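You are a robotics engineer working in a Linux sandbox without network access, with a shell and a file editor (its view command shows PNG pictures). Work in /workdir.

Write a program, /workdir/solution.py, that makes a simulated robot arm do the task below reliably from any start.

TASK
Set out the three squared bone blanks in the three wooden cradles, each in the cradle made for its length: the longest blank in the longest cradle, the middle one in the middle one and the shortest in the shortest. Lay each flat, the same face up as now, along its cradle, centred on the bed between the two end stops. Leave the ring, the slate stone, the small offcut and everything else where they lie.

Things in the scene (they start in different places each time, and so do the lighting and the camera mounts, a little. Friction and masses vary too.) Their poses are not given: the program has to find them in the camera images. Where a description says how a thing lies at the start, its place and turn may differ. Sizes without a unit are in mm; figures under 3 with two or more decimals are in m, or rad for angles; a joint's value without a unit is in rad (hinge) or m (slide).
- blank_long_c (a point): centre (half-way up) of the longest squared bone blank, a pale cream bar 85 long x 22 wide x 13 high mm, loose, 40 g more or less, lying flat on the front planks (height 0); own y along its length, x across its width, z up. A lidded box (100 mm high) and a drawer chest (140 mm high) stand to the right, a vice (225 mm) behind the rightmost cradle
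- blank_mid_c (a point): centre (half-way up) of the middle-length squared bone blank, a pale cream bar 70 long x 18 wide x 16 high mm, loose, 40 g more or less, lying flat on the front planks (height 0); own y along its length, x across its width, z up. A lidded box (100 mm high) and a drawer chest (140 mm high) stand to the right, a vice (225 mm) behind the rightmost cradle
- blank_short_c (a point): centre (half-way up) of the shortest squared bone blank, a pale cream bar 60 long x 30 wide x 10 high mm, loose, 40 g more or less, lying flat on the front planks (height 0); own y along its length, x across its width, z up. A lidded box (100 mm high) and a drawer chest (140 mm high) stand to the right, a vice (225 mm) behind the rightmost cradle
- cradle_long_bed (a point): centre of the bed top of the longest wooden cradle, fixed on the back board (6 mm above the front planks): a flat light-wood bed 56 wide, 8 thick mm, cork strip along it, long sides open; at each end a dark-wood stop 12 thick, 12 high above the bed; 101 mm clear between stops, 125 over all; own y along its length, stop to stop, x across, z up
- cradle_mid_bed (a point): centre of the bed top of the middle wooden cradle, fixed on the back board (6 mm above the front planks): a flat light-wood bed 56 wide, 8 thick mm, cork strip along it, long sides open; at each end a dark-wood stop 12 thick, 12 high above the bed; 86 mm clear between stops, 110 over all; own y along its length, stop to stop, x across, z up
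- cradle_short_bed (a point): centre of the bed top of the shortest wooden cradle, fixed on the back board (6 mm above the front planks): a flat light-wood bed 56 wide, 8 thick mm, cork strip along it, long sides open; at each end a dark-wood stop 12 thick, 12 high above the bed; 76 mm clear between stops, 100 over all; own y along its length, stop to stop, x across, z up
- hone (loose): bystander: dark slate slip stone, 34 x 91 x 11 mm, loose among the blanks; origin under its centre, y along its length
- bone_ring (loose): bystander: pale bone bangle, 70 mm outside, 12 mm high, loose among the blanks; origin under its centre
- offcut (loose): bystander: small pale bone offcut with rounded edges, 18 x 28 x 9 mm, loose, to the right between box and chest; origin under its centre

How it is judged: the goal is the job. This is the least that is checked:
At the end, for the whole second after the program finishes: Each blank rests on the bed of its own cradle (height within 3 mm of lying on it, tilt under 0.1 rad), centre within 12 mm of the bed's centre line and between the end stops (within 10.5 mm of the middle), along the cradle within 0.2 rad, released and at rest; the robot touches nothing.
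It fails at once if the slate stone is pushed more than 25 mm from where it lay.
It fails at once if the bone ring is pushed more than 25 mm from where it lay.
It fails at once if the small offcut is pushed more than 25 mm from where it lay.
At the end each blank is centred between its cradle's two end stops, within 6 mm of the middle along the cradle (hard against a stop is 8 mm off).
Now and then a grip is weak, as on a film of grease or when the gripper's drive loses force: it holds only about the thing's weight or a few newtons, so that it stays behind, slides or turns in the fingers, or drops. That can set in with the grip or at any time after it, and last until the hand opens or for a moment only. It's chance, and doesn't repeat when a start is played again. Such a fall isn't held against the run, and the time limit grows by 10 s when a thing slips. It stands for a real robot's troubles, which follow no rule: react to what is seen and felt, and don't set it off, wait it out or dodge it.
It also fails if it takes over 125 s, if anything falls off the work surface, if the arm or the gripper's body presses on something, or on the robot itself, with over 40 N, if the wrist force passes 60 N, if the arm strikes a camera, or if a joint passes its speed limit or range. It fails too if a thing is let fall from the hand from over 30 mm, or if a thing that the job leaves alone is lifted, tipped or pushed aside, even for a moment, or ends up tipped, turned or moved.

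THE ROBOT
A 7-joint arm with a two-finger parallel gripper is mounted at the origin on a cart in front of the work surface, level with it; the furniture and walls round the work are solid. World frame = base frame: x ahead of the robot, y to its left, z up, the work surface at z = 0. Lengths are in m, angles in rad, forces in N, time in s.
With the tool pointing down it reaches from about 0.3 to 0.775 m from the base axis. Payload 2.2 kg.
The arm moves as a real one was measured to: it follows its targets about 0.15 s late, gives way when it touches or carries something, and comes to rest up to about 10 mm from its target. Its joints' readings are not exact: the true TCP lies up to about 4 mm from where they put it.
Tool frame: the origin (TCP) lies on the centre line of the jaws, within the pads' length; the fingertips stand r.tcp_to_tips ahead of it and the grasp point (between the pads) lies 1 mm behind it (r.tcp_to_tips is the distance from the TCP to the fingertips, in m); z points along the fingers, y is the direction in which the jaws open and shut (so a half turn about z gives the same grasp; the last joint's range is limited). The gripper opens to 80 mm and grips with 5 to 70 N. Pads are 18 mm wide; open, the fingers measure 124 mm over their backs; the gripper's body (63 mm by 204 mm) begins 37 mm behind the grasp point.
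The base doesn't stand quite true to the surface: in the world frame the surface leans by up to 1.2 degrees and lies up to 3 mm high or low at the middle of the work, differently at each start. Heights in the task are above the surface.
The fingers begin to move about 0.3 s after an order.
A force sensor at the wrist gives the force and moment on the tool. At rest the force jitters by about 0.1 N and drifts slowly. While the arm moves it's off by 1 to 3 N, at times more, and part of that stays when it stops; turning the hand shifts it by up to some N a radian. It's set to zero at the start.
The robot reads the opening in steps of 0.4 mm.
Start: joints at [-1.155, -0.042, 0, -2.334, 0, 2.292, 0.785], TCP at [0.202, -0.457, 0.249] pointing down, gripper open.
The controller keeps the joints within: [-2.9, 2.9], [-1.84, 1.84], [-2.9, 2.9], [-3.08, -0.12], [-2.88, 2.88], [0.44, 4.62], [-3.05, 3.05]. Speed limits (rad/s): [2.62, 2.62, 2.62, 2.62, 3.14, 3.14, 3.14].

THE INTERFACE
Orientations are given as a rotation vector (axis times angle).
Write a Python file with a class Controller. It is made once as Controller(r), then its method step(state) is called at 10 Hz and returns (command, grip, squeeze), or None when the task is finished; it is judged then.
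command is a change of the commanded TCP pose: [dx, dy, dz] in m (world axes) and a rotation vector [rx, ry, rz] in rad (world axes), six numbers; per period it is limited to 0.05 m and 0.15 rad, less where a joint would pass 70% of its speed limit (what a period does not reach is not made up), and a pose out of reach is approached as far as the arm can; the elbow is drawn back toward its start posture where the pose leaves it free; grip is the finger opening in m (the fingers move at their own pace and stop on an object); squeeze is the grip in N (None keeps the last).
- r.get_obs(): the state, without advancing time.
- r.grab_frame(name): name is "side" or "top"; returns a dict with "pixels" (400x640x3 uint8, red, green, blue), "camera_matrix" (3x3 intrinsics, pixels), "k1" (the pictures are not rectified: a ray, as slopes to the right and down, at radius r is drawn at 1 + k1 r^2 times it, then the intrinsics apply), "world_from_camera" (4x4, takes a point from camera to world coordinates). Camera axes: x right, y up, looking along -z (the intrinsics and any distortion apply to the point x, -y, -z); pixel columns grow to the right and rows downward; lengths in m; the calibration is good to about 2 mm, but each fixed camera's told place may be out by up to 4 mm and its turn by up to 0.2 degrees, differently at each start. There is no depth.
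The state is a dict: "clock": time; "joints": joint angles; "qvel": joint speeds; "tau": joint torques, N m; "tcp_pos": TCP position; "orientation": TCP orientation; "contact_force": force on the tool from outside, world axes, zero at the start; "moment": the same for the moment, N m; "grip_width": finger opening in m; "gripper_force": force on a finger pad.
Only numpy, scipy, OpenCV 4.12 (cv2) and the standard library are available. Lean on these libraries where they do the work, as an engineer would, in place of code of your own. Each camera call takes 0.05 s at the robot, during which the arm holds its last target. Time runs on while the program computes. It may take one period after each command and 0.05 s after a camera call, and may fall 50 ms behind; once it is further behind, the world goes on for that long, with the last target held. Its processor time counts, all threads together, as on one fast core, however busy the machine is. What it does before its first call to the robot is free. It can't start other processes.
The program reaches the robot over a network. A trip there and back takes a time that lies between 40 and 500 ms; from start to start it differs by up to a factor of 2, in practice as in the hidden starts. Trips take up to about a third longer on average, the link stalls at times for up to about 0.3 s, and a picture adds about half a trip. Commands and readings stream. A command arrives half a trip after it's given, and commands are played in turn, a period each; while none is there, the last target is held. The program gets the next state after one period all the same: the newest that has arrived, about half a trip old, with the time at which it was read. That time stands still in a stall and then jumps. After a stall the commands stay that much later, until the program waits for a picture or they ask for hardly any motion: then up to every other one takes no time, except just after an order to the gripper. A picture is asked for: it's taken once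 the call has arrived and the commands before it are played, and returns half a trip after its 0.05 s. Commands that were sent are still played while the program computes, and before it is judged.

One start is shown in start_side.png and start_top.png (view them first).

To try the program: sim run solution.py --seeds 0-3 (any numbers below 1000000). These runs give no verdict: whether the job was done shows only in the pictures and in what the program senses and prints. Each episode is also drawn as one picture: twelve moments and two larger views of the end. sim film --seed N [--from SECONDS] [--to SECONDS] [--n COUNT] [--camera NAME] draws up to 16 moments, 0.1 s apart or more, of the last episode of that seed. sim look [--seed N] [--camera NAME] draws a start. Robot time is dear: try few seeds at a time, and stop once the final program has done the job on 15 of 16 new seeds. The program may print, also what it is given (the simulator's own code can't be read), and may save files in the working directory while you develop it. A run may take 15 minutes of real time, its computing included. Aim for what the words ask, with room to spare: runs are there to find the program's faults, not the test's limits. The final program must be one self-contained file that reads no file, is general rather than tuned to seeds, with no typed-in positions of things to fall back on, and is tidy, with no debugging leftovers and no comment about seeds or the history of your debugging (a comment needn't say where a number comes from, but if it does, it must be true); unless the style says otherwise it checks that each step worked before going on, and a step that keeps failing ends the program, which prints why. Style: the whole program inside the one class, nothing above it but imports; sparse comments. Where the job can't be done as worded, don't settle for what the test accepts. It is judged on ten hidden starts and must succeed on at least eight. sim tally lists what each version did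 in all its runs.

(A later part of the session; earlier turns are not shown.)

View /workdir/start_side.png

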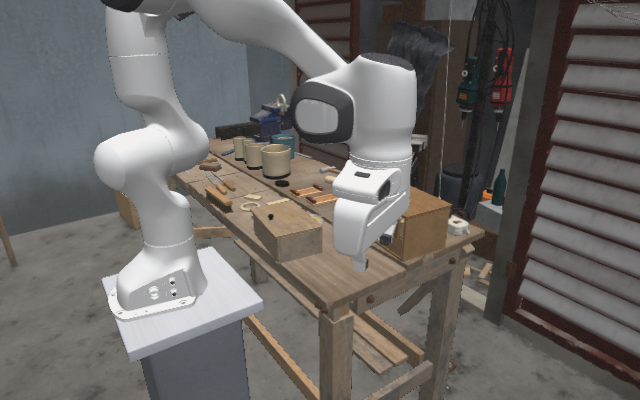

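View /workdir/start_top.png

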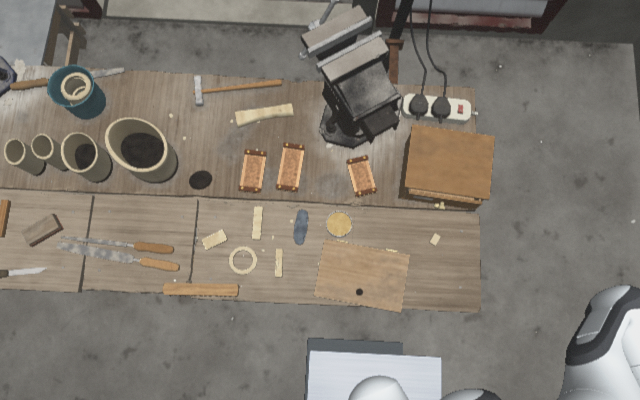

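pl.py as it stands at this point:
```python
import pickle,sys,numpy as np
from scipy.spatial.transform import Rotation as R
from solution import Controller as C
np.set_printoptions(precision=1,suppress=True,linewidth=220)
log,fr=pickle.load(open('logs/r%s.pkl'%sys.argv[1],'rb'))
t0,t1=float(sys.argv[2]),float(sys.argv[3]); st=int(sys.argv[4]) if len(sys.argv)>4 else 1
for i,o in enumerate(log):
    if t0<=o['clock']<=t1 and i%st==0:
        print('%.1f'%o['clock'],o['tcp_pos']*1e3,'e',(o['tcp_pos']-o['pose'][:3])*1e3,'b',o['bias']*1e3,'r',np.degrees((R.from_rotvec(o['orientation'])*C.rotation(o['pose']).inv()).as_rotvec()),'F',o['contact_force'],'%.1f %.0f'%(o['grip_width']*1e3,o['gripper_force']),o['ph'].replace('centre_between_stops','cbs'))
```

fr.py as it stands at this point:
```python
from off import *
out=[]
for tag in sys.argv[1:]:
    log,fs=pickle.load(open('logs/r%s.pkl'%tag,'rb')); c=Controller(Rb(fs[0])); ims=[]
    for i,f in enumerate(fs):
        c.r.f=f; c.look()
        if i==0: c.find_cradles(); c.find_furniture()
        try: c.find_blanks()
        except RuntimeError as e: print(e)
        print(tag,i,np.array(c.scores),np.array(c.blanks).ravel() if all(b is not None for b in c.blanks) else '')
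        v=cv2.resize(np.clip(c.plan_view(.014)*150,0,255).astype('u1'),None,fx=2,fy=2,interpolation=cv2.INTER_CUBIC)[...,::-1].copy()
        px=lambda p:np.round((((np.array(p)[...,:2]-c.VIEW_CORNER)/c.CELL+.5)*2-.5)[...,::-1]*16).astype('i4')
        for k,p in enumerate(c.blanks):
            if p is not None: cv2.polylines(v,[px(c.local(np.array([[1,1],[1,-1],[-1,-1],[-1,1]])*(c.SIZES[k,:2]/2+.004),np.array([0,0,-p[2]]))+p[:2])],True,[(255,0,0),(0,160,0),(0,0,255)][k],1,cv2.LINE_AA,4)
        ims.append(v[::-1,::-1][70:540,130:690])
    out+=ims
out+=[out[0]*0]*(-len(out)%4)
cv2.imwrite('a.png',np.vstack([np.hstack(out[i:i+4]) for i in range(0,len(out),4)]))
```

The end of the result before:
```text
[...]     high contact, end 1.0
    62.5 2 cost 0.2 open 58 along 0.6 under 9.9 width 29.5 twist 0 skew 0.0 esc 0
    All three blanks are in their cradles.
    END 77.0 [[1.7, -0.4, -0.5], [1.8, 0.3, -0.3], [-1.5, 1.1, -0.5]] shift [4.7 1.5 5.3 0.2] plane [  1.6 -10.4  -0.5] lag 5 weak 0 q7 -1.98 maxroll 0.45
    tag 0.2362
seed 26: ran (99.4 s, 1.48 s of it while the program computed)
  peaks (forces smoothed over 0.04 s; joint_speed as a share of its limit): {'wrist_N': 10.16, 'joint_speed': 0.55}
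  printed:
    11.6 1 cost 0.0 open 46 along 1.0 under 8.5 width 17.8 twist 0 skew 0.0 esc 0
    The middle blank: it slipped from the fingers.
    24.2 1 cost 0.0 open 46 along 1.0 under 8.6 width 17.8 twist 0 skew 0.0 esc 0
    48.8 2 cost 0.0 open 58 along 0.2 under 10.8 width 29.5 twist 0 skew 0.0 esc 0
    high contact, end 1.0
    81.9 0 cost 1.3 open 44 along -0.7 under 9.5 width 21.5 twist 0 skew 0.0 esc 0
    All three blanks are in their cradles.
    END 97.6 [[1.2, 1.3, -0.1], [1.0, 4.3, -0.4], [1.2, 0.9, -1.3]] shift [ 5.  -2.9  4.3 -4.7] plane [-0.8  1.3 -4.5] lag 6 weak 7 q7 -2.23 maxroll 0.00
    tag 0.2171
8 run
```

```bash
cd /workdir; python3 pl.py 0.2161 60 88 5 | cut -c1-160;  python3 pl.py 0.2362 37 50 5 | cut -c1-160; python3 pl.py 0.2171 53 68 5 | cut -c1-160; python3 fr.py 0.2161 0.2171 >/dev/null
```

View /workdir/a.png

```text
60.0 [431.5 201.2  12.5] e [ 0.9  0.4 -1.1] b [0.4 0.2 3.4] r [-0.7  0.9 -0.3] F [0.2 1.  2.5] 17.8 21 pick/grip_on/wait_for_fingers/wait
60.5 [431.9 201.3  13.4] e [  1.2   0.5 -31.7] b [0.4 0.2 3.4] r [-0.7  0.8 -0.3] F [ 1.   0.8 -0.9] 17.8 40 place/place/travel
61.0 [437.2 203.4  47.9] e [-39.8  -5.4 -11.2] b [0.4 0.2 3.4] r [ 0.  -0.7 -0.5] F [ 0.8  0.2 -0.2] 17.8 40 place/place/travel
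61.5 [488.9 208.2  73.8] e [-104.1  -20.9   13.2] b [0.4 0.2 3.4] r [ 0.1 -1.7 -1. ] F [-0.7  0.4 -0.3] 17.8 40 place/place/travel
62.0 [603.2 226.8  72.3] e [-59.4 -14.4  10.9] b [0.4 0.2 3.4] r [-0.2 -1.8 -1. ] F [ 0.3  1.2 -0.7] 17.8 40 place/place/travel
62.5 [659.3 237.6  66.1] e [-3.3 -3.6  4.7] b [0.4 0.2 3.4] r [-0.6 -1.  -0.6] F [ 1.2  0.9 -0.6] 17.8 40 place/place/steady/settle/wait
63.0 [660.2 237.9  66.3] e [-2.4 -3.3  4.8] b [ 2.5  3.1 -0.8] r [-0.7 -0.9 -0.6] F [ 1.   1.1 -0.3] 17.8 40 place/place/steady/settle
63.5 [662.3 239.2  62.1] e [-0.3 -2.   6.7] b [ 2.5  4.5 -0.5] r [-0.6 -0.9 -0.6] F [ 1.1  0.9 -0.5] 17.8 40 place/place/seat/lower/push
64.0 [660.5 240.   54.7] e [-2.  -1.2 14.2] b [ 3.7  5.  -0.5] r [-0.7 -0.3 -0.5] F [ 1.1  1.5 -0.1] 17.8 40 place/place/seat/lower/push
64.5 [661.9 240.6  44.5] e [-0.7 -0.6  8.3] b [ 4.7  5.8 -0.5] r [-0.9 -0.  -0.5] F [0.9 0.7 2.9] 17.8 40 place/place/seat/touching_end/touching_end/wait
65.0 [662.8 241.2  44. ] e [ 0.3  0.  -4. ] b [4.7 5.8 3.5] r [-0.8 -0.1 -0.5] F [-0.5  0.1  5. ] 17.8 40 place/place/seat/back_off/settle/wait
65.5 [668.3 243.2  49.6] e [5.7 2.1 1.6] b [2.4 5.  2.8] r [-0.5 -0.8 -0.5] F [ 1.1  0.7 -0.5] 17.8 40 place/place/seat/back_off/settle
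66.0 [667.4 242.9  48.7] e [4.8 1.7 0.7] b [-0.3  4.   2.3] r [-0.6 -0.7 -0.5] F [ 0.9  1.  -0.7] 17.8 40 place/place/seat/back_off/settle
66.5 [665.8 242.3  47. ] e [ 3.2  1.1 -1. ] b [-3.   3.1  3. ] r [-0.7 -0.5 -0.5] F [ 0.8  0.5 -0.5] 17.8 40 place/place/seat/back_off/settle
67.0 [664.4 241.9  46.3] e [-5.  -0.9 -1.7] b [-3.2  3.   3.2] r [-0.7 -0.3 -0.5] F [ 0.5  0.4 -0.3] 17.8 40 place/place/seat/settle/wait
67.5 [666.5 242.7  48.5] e [-2.9 -0.1  0.5] b [-1.   3.1  2.7] r [-0.6 -0.6 -0.5] F [ 0.9  0.5 -0.7] 17.8 40 place/place/seat/settle
68.0 [667.5 243.   49.6] e [-1.9  0.3  1.6] b [-0.1  2.9  1.7] r [-0.6 -0.8 -0.5] F [ 0.8  0.6 -0.7] 17.8 40 place/place/seat/settle
68.5 [667.5 243.   49.6] e [-1.8  0.3  1.6] b [1.1 2.7 0.8] r [-0.6 -0.8 -0.5] F [ 0.7  0.9 -0.6] 17.8 40 place/place/seat/settle
69.0 [667.8 242.7  49.7] e [-1.6 -0.   7.8] b [ 2.3  2.7 -4.1] r [-0.6 -0.8 -0.5] F [ 0.6  1.  -0.5] 17.8 40 place/place/seat/lower/push
69.5 [667.5 242.3  44.2] e [-1.9 -0.5  8. ] b [ 3.8  3.2 -4.1] r [-0.7 -0.5 -0.5] F [0.1 0.6 6.3] 17.8 40 place/place/seat/touching_end/touching_end/wait
70.0 [668.4 242.4  42.4] e [-0.9 -0.4 -4.1] b [ 3.8  3.2 -0.1] r [-0.7 -0.4 -0.5] F [-0.9  0.2  7.1] 17.8 40 place/place/seat/back_off/settle/wait
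70.5 [672.  243.7  46.2] e [-4.2 -0.7 -0.3] b [2.7 2.8 0. ] r [-0.6 -0.8 -0.5] F [ 0.7  0.9 -0.4] 17.8 40 place/place/seat/settle/wait
71.0 [675.  244.   49.4] e [-1.2 -0.3  3. ] b [2.7 2.8 0. ] r [-0.6 -0.8 -0.6] F [ 0.5  0.4 -0.3] 17.8 40 place/place/seat/settle/wait
71.5 [675.6 244.1  47.8] e [-0.6 -0.3  8.8] b [ 3.4  3.1 -5.6] r [-0.6 -0.8 -0.6] F [ 0.7  0.6 -0.5] 17.8 40 place/place/seat/lower/push
72.0 [675.4 244.   43.5] e [-0.7 -0.3  5.9] b [ 3.8  3.3 -5.6] r [-0.7 -0.5 -0.6] F [-1.6 -0.   8.5] 17.8 40 place/place/seat/touching_end/touching_end/wait
72.3 [675.5 244.   43.5] e [-0.7 -0.3 -4. ] b [ 3.8  3.3 -1.6] r [-0.7 -0.5 -0.6] F [-1.8  0.   8.5] 17.8 40 place/place/seat/back_off/settle/wait
73.0 [678.1 245.   46.4] e [-5.  -1.  -1.1] b [ 3.1  3.  -1.2] r [-0.6 -0.8 -0.6] F [ 0.8  0.8 -0.6] 17.8 40 place/place/seat/settle/wait
73.5 [682.5 245.8  48.4] e [-0.6 -0.2  3.9] b [ 3.4  3.1 -5.5] r [-0.6 -0.8 -0.6] F [ 1.1  0.8 -0.9] 17.8 40 place/place/seat/lower/push
74.0 [682.1 245.6  44.8] e [-0.9 -0.3  7.7] b [ 3.7  3.2 -5.5] r [-0.7 -0.6 -0.6] F [-2.4 -0.2  9.1] 17.8 40 place/place/seat/press_level/press_level/wait
74.5 [682.6 245.7  43.5] e [-0.4 -0.2  8.4] b [ 4.   3.3 -9.5] r [-0.7 -0.5 -0.6] F [-2.2 -0.6  9.2] 18.1 5 place/place/seat/press_level/press_level/push
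75.0 [682.9 245.8  41.3] e [-0.1 -0.1 -0.9] b [ 4.1  3.4 -9.5] r [-0.7 -0.5 -0.5] F [-3.4 -0.6 14.5] 17.8 45 place/place/seat/press_level/press_level/regrip/reg
75.5 [683.4 244.5  41.6] e [ 0.4 -1.4 -0.6] b [ 4.1  3.4 -9.5] r [-0.8 -0.4 -0.6] F [-2.6 -2.   8.2] 20.8 4 place/place/seat/press_level/press_level/regrip/regr
76.0 [683.4 244.6  41.6] e [ 0.4 -1.4 -0.6] b [ 4.1  3.4 -9.5] r [-0.8 -0.4 -0.6] F [-2.7 -2.   8.3] 20.8 4 place/place/seat/press_level/press_level/regrip/regr
76.5 [683.1 245.8  41.6] e [ 0.1 -0.1 -4. ] b [ 4.1  3.4 -5.5] r [-0.6 -0.4 -0.5] F [-1.3  0.5  6.4] 17.8 43 place/place/seat/back_off/settle/wait
77.0 [683.5 245.9  42.1] e [ 0.5  0.  -3.5] b [ 3.9  3.4 -4.1] r [-0.6 -0.4 -0.5] F [-0.1  0.6  0.2] 17.8 40 place/place/seat/back_off/settle
77.5 [684.1 246.1  42.8] e [ 1.1  0.2 -2.9] b [ 3.3  3.3 -2.5] r [-0.6 -0.5 -0.5] F [ 1.   0.7 -0.2] 17.8 40 place/place/seat/back_off/settle
78.0 [684.4 246.3  43.2] e [ 7.3  1.7 -2.5] b [ 3.   3.2 -0.3] r [-0.6 -0.5 -0.5] F [ 0.9  0.7 -0.6] 17.8 40 place/place/seat/push
78.5 [683.4 245.9  42.1] e [12.1  2.7 -3.6] b [3.  3.2 1.9] r [-0.6 -0.4 -0.5] F [0.6 0.8 0.8] 18.1 3 place/place/seat/push
79.0 [677.8 243.9  43.3] e [12.3  2.  -2.3] b [2.9 3.8 3.4] r [-0.8  0.1 -0.5] F [ 0.9  0.4 -0.3] 17.8 40 place/place/seat/push
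79.5 [670.6 242.6  44.8] e [ 8.6  1.5 -0.8] b [2.9 4.  3.9] r [-0.9  0.7 -0.5] F [ 1.4  0.7 -0.4] 17.8 40 place/place/seat/push
80.0 [666.6 241.7  46. ] e [-16.4  -4.3   0.4] b [2.8 4.3 3.6] r [-1.   1.  -0.4] F [ 0.9  0.6 -0.6] 17.8 40 place/place/seat/settle/wait
80.5 [680.8 247.   54.7] e [-2.2  1.1  9. ] b [2.8 4.3 3.6] r [-0.4 -0.6 -0.4] F [ 1.5  1.1 -0. ] 17.8 40 place/place/seat/settle/wait
81.0 [682.2 247.3  49.7] e [-0.9  1.4  4.1] b [ 3.7  3.  -0.6] r [-0.4 -0.6 -0.5] F [ 0.5  1.1 -0.2] 17.8 40 place/place/seat/settle
81.5 [682.9 246.4  46.8] e [-0.1  0.4  6.8] b [ 3.9  2.9 -4. ] r [-0.4 -0.5 -0.5] F [1.2 0.7 0.3] 17.8 40 place/place/lower/push
82.0 [682.1 246.1  41.6] e [-0.9  0.1 -0.1] b [ 4.6  3.  -4. ] r [-0.5 -0.2 -0.5] F [-1.1 -0.2  4.3] 17.8 41 place/place/let_go/wait_for_fingers/wait
82.5 [683.7 243.9  42.1] e [ 0.7 -2.1  0.4] b [ 4.6  3.  -4. ] r [-0.5 -0.3 -0.7] F [ 0.9 -0.9  1.9] 31.4 1 place/place/let_go/wait_for_fingers/wait
83.0 [684.6 244.2  43. ] e [  1.6  -1.7 -30.7] b [ 4.6  3.  -4. ] r [-0.5 -0.4 -0.7] F [ 0.7  0.9 -0.6] 32.1 0 withdraw/travel
83.5 [693.1 247.1  76. ] e [ 16.    6.3 -57.8] b [ 4.6  3.  -4. ] r [-0.3 -1.1 -0.1] F [1.9 1.  0.1] 32.1 0 withdraw/travel
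84.0 [685.1 238.1 137.4] e [119.7  94.1 -32.6] b [ 4.6  3.  -4. ] r [-0.5 -0.8 11.5] F [0.5 2.5 1.3] 32.1 0 withdraw/travel
84.5 [557.4 116.9 163.3] e [139.2 100.4 -25.5] b [ 4.6  3.  -4. ] r [-1.2  3.3 14.7] F [ 0.7 -2.5  0.1] 32.1 0 withdraw/travel
85.0 [411.4  -3.7 180.5] e [ 81.4  56.3 -19.5] b [ 4.6  3.  -4. ] r [0.7 3.6 8.5] F [ 0.  -0.7 -0.4] 32.1 0 withdraw/travel
85.9 [334.7 -56.5 194.6] e [-12.  -11.6  -3.1] b [ 4.6  3.  -4. ] r [ 1.2  1.1 -1.6] F [1.5 0.5 0.1] 32.1 0 pick/travel
86.4 [365.8 -23.1 200.8] e [-103.5  -89.1   19.6] b [ 4.6  3.  -4. ] r [  0.1  -0.8 -10.8] F [ 1.  -0.7  0.9] 45.0 0 pick/travel
86.9 [497.1  96.4 183. ] e [-111.6  -95.6   20.5] b [ 4.6  3.  -4. ] r [ -0.1  -1.8 -13.6] F [-0.3 -0.1 -0.1] 46.1 0 pick/travel
87.4 [628.9 218.2 161.4] e [-35.6 -24.2  27.7] b [ 4.6  3.  -4. ] r [ 1.4 -1.6 -5.4] F [ 1.8  1.3 -0.3] 46.1 0 pick/travel
87.9 [660.  242.5 111. ] e [-4.5  0.1 41.4] b [ 4.6  3.  -4. ] r [ 0.7  1.1 -1.3] F [ 0.5  0.4 -0.2] 46.1 0 pick/travel
37.3 [606.7 220.3  58.4] e [-2.9 -2.4  4.1] b [ 3.2  3.4 -1.6] r [ 0.2 -0.5 -0.6] F [-0.3  0.5  0. ] 21.5 40 place/place/steady/settle
37.9 [609.1 222.6  54.9] e [-0.6 -0.1  0.6] b [ 3.8  3.6 -1.9] r [ 0.2 -0.4 -0.6] F [ 0.   0.4 -0.6] 21.5 40 place/place/steady/settle
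38.3 [610.  222.8  54.1] e [ 0.3  0.1 -0.2] b [ 3.6  3.5 -1.8] r [ 0.1 -0.4 -0.6] F [-0.1  0.3 -0.3] 21.5 40 place/place/steady/settle
38.9 [610.  222.8  53.4] e [ 0.3  0.1 14.1] b [ 3.4  3.5 -1.8] r [ 0.1 -0.3 -0.6] F [-0.4  0.3 -0.1] 21.5 40 place/place/seat/lower/push
39.4 [606.6 221.5  40. ] e [-3.1 -1.2 10.8] b [ 5.8  4.4 -1.8] r [-0.3  0.7 -0.6] F [ 0.5  1.  -0.6] 21.5 40 place/place/seat/lower/push
39.9 [609.  222.9  35.3] e [-0.7  0.2  7.5] b [ 6.5  4.6 -1.8] r [-0.3  0.7 -0.6] F [-1.3 -0.1  5.5] 21.5 40 place/place/seat/touching_end/touching_end/wait
40.4 [610.7 223.7  35.9] e [ 1.   1.  -3.2] b [6.5 4.6 2.2] r [-0.2  0.6 -0.6] F [-1.4 -0.1  0.5] 21.5 40 place/place/seat/back_off/settle/wait
40.9 [614.9 224.9  39.3] e [5.2 2.2 0.2] b [1.7 2.7 2.1] r [-0.   0.1 -0.6] F [ 0.   0.2 -0.6] 21.5 40 place/place/seat/back_off/settle
41.3 [613.3 224.2  37.8] e [ 3.6  1.5 -1.3] b [-1.5  1.4  3. ] r [-0.1  0.3 -0.6] F [-0.   0.3 -0.6] 21.5 40 place/place/seat/back_off/settle
41.9 [611.  223.3  37.1] e [-5.7  1.  -2. ] b [-2.1  1.1  3.9] r [-0.2  0.5 -0.6] F [ 0.   0.2 -0.7] 21.5 40 place/place/seat/settle/wait
42.4 [613.6 220.6  39.7] e [-3.  -1.7  0.6] b [0.4 2.4 3.5] r [-0.2  0.3 -0.6] F [ 0.3  0.4 -0.5] 21.5 40 place/place/seat/settle
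42.9 [615.1 221.8  41.1] e [-1.6 -0.6  2. ] b [1.7 2.8 2.2] r [-0.1  0.1 -0.6] F [ 0.6  0.3 -0.4] 21.5 40 place/place/seat/settle
43.4 [615.4 221.8  41.3] e [-1.3 -0.5  2.2] b [2.7 3.1 0.6] r [-0.1  0.1 -0.6] F [ 0.   0.4 -0.8] 21.5 40 place/place/seat/settle
43.9 [615.4 221.8  41.3] e [-1.3 -0.5  8.2] b [ 3.7  3.5 -4.4] r [-0.1  0.1 -0.6] F [ 0.1  0.2 -0.7] 21.5 40 place/place/seat/lower/push
44.4 [613.1 221.1  31.8] e [-3.5 -1.2  5.6] b [ 5.9  4.3 -4.4] r [-0.3  0.7 -0.6] F [-0.2 -0.3 -0.7] 21.5 40 place/place/seat/lower/push
44.8 [615.8 222.   25.4] e [-0.9 -0.3  6.2] b [ 6.5  4.5 -4.4] r [-0.3  0.8 -0.6] F [ 0.3  0.4 -0.5] 21.5 40 place/place/seat/lower/push
45.3 [617.  222.6  23.9] e [ 0.4  0.3 -4.1] b [ 6.4  4.4 -0.4] r [-0.3  0.8 -0.6] F [-1.2 -0.2  6.4] 21.5 40 place/place/seat/back_off/settle/wait
45.9 [620.5 223.7  26.7] e [ 3.9  1.4 -1.2] b [3.6 3.4 0.7] r [-0.1  0.4 -0.6] F [ 0.2  0.3 -1. ] 21.5 40 place/place/seat/back_off/settle
46.4 [620.5 223.8  26.7] e [ 3.8  1.5 -1.2] b [0.8 2.3 1.6] r [-0.1  0.4 -0.6] F [ 0.   0.5 -0.6] 21.5 40 place/place/seat/back_off/settle
46.9 [619.2 223.3  25.6] e [ 3.7  1.  -2.3] b [-0.8  1.5  3.2] r [-0.2  0.5 -0.6] F [ 0.2  0.1 -0.7] 21.5 40 place/place/seat/push
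47.4 [616.8 223.   26.3] e [ 7.3  0.3 -1.6] b [-0.9  0.9  4.7] r [-0.2  0.7 -0.5] F [ 0.5  0.4 -0.7] 21.5 40 place/place/seat/push
47.8 [611.2 222.6  28.2] e [ 6.5 -0.4  0.3] b [-0.9  0.9  4.6] r [-0.3  1.  -0.4] F [ 2.4  0.3 -1.2] 21.5 40 place/place/seat/push
48.3 [611.1 222.4  28.9] e [-8.   0.2  0.9] b [3.1 0.7 4.4] r [-0.2  0.4 -0.4] F [ 3.2  1.1 -1. ] 21.5 40 place/place/seat/back_off/settle/wait
48.9 [619.3 219.2  33.4] e [ 0.2 -2.9  5.5] b [ 2.8  3.2 -0.8] r [-0.2 -0.4 -0.6] F [ 0.5  0.6 -0. ] 21.5 40 place/place/seat/back_off/settle
49.3 [618.7 221.   30.1] e [-0.4 -1.2  2.1] b [ 3.7  4.2 -1.9] r [-0.3 -0.2 -0.4] F [ 0.2  0.  -0.4] 21.5 40 place/place/seat/back_off/settle
49.9 [618.5 221.6  27.9] e [-0.6 -0.6  4.2] b [ 4.2  4.8 -1.9] r [-0.3 -0.1 -0.4] F [ 0.3  0.4 -0.5] 21.5 40 place/place/lower/push
53.5 [577.1  89.9  54.5] e [-1.  -0.3  0.8] b [ 3.8  2.4 -2.1] r [ 0.  -0.4 -0.6] F [-0.3  0.1 -0.4] 29.5 40 place/place/steady/settle
54.0 [578.   90.1  53.9] e [-0.1 -0.1  0.2] b [ 3.9  2.4 -2.3] r [-0.  -0.4 -0.6] F [-0.3 -0.1 -0.1] 29.5 40 place/place/steady/settle
54.5 [578.2  90.1  53.4] e [ 0.  -0.  14.7] b [ 3.8  2.4 -2.3] r [-0.  -0.3 -0.6] F [-0.3 -0.3 -0.3] 29.5 40 place/place/seat/lower/push
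55.0 [575.2  89.7  41.3] e [-2.9 -0.5 12.8] b [ 6.   2.8 -2.3] r [-0.2  0.7 -0.5] F [-0.7 -0.5 -0.3] 29.5 40 place/place/seat/lower/push
55.5 [577.1  89.9  35.2] e [-1.  -0.3  9.5] b [ 6.5  2.9 -2.3] r [-0.3  0.9 -0.5] F [-1.4 -0.8  5.1] 29.5 40 place/place/seat/touching_end/touching_end/wait
55.9 [578.3  90.1  34.5] e [ 0.1  0.  -4. ] b [6.5 2.9 1.7] r [-0.3  0.9 -0.5] F [-1.9 -0.5  7.9] 29.5 40 place/place/seat/back_off/settle/wait
56.5 [578.8  90.2  34.7] e [ 0.6  0.1 -3.8] b [6.5 2.9 1.7] r [-0.3  0.9 -0.5] F [-2.3 -0.5  4.6] 29.5 40 place/place/seat/back_off/settle/wait
57.0 [583.   91.2  37.6] e [ 4.9  1.  -0.9] b [2.1 2.  2.6] r [-0.1  0.5 -0.5] F [-0.3  0.  -0.7] 29.5 40 place/place/seat/back_off/settle
57.5 [582.6  90.9  37.2] e [ 4.5  0.8 -1.3] b [-1.2  1.4  3.6] r [-0.1  0.5 -0.5] F [-0.3 -0.4 -0.7] 29.5 40 place/place/seat/back_off/settle
58.0 [580.3  90.5  36.6] e [-4.8  0.  -1.9] b [-1.7  1.3  4. ] r [-0.2  0.7 -0.5] F [-0.3  0.2 -0.2] 29.5 40 place/place/seat/settle/wait
58.5 [581.6  89.7  39.6] e [-3.5 -0.8  1. ] b [0.9 1.7 3.6] r [-0.1  0.5 -0.5] F [-0.3 -0.3 -0.4] 29.5 40 place/place/seat/settle
59.0 [582.6  89.9  40.2] e [-2.5 -0.6  1.7] b [2.  2.  2.6] r [-0.1  0.3 -0.5] F [ 0.3 -0.2 -0.7] 29.5 40 place/place/seat/settle
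59.5 [583.8  90.2  41. ] e [-1.4 -0.3  2.5] b [2.8 2.1 0.7] r [-0.1  0.2 -0.5] F [ 0.2 -0.3 -0.3] 29.5 40 place/place/seat/settle
60.0 [583.8  90.3  41. ] e [-1.3 -0.2  5.5] b [ 3.8  2.3 -4.7] r [-0.1  0.2 -0.5] F [-0.1 -0.  -0.6] 29.5 40 place/place/seat/lower/push
60.4 [582.6  90.2  38.1] e [-2.5 -0.3 11.2] b [ 5.1  2.5 -4.7] r [-0.2  0.5 -0.6] F [ 0.4  0.1 -0.5] 29.5 40 place/place/seat/lower/push
61.0 [583.1  90.3  26.4] e [-2.  -0.2  6.5] b [ 6.6  2.7 -4.7] r [-0.2  1.1 -0.5] F [-0.3  0.  -0.5] 29.5 40 place/place/seat/lower/push
61.4 [585.3  90.8  24.8] e [ 0.2  0.3 -4.1] b [ 6.5  2.6 -0.7] r [-0.2  1.1 -0.5] F [-1.6 -0.1  6. ] 29.5 40 place/place/seat/back_off/settle/wait
62.0 [588.8  91.   27. ] e [ 3.7  0.5 -1.9] b [5.1 2.4 0. ] r [-0.2  0.7 -0.5] F [-0.4  0.2 -0.3] 29.5 40 place/place/seat/back_off/settle
62.5 [588.7  91.1  26.9] e [ 3.6  0.6 -1.9] b [3.1 2.  1.1] r [-0.2  0.7 -0.5] F [-0.7 -0.3 -0.5] 29.5 40 place/place/seat/back_off/settle
62.9 [588.7  91.1  26.9] e [ 3.6  0.5 -1.9] b [0.1 1.6 2.6] r [-0.2  0.7 -0.5] F [-0.3  0.1 -0.2] 29.5 40 place/place/seat/back_off/settle
63.5 [587.1  90.9  26.7] e [ 6.8  0.7 -2.1] b [-0.   1.4  4.3] r [-0.2  0.8 -0.5] F [-0.3  0.1 -0.3] 29.5 40 place/place/seat/push
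64.0 [581.1  90.4  28.4] e [ 6.8  0.5 -0.5] b [-0.   1.3  4.4] r [-0.2  1.2 -0.5] F [-0.1 -0.1 -0.5] 29.5 40 place/place/seat/push
64.5 [578.7  90.3  29.1] e [-8.1 -0.3  0.2] b [4.  1.5 4.4] r [-0.2  0.8 -0.4] F [ 3.8  0.4 -1.5] 29.5 40 place/place/seat/back_off/settle/wait
65.0 [588.6  89.8  35.6] e [ 1.7 -0.8  6.8] b [3.3 1.8 1.7] r [-0.1 -0.5 -0.5] F [-0.2 -0.1 -0.3] 29.5 40 place/place/seat/back_off/settle
65.5 [586.7  90.1  32. ] e [-0.1 -0.5  3.2] b [ 3.3  2.2 -0.2] r [-0.1 -0.1 -0.5] F [-0.4 -0.3 -0.5] 29.5 40 place/place/seat/back_off/settle
66.0 [586.6  90.4  30.5] e [-0.2 -0.2  1.6] b [ 3.4  2.4 -2. ] r [-0.1 -0.  -0.5] F [-0.   0.3 -0.6] 29.5 40 place/place/seat/back_off/settle
66.5 [586.2  90.4  29.4] e [-0.7 -0.2  6.1] b [ 4.1  2.5 -2. ] r [-0.1  0.1 -0.5] F [-0.4  0.3 -0.4] 29.5 40 place/place/lower/push
66.9 [585.7  90.4  25. ] e [-1.1 -0.2  7.3] b [ 5.   2.7 -2. ] r [-0.2  0.4 -0.5] F [-0.6  0.3  0.9] 29.5 40 place/place/lower/push
67.5 [586.8  90.7  24.8] e [-0.   0.1  0. ] b [ 5.   2.6 -2. ] r [-0.1  0.3 -0.5] F [-1.2 -0.2  3.4] 29.5 40 place/place/let_go/wait_for_fingers/wait
68.0 [587.5  90.8  25.2] e [0.6 0.2 0.4] b [ 5.   2.6 -2. ] r [-0.1  0.2 -0.5] F [-0.2 -0.1 -0.2] 43.8 0 place/place/let_go/wait_for_fingers/wait
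```

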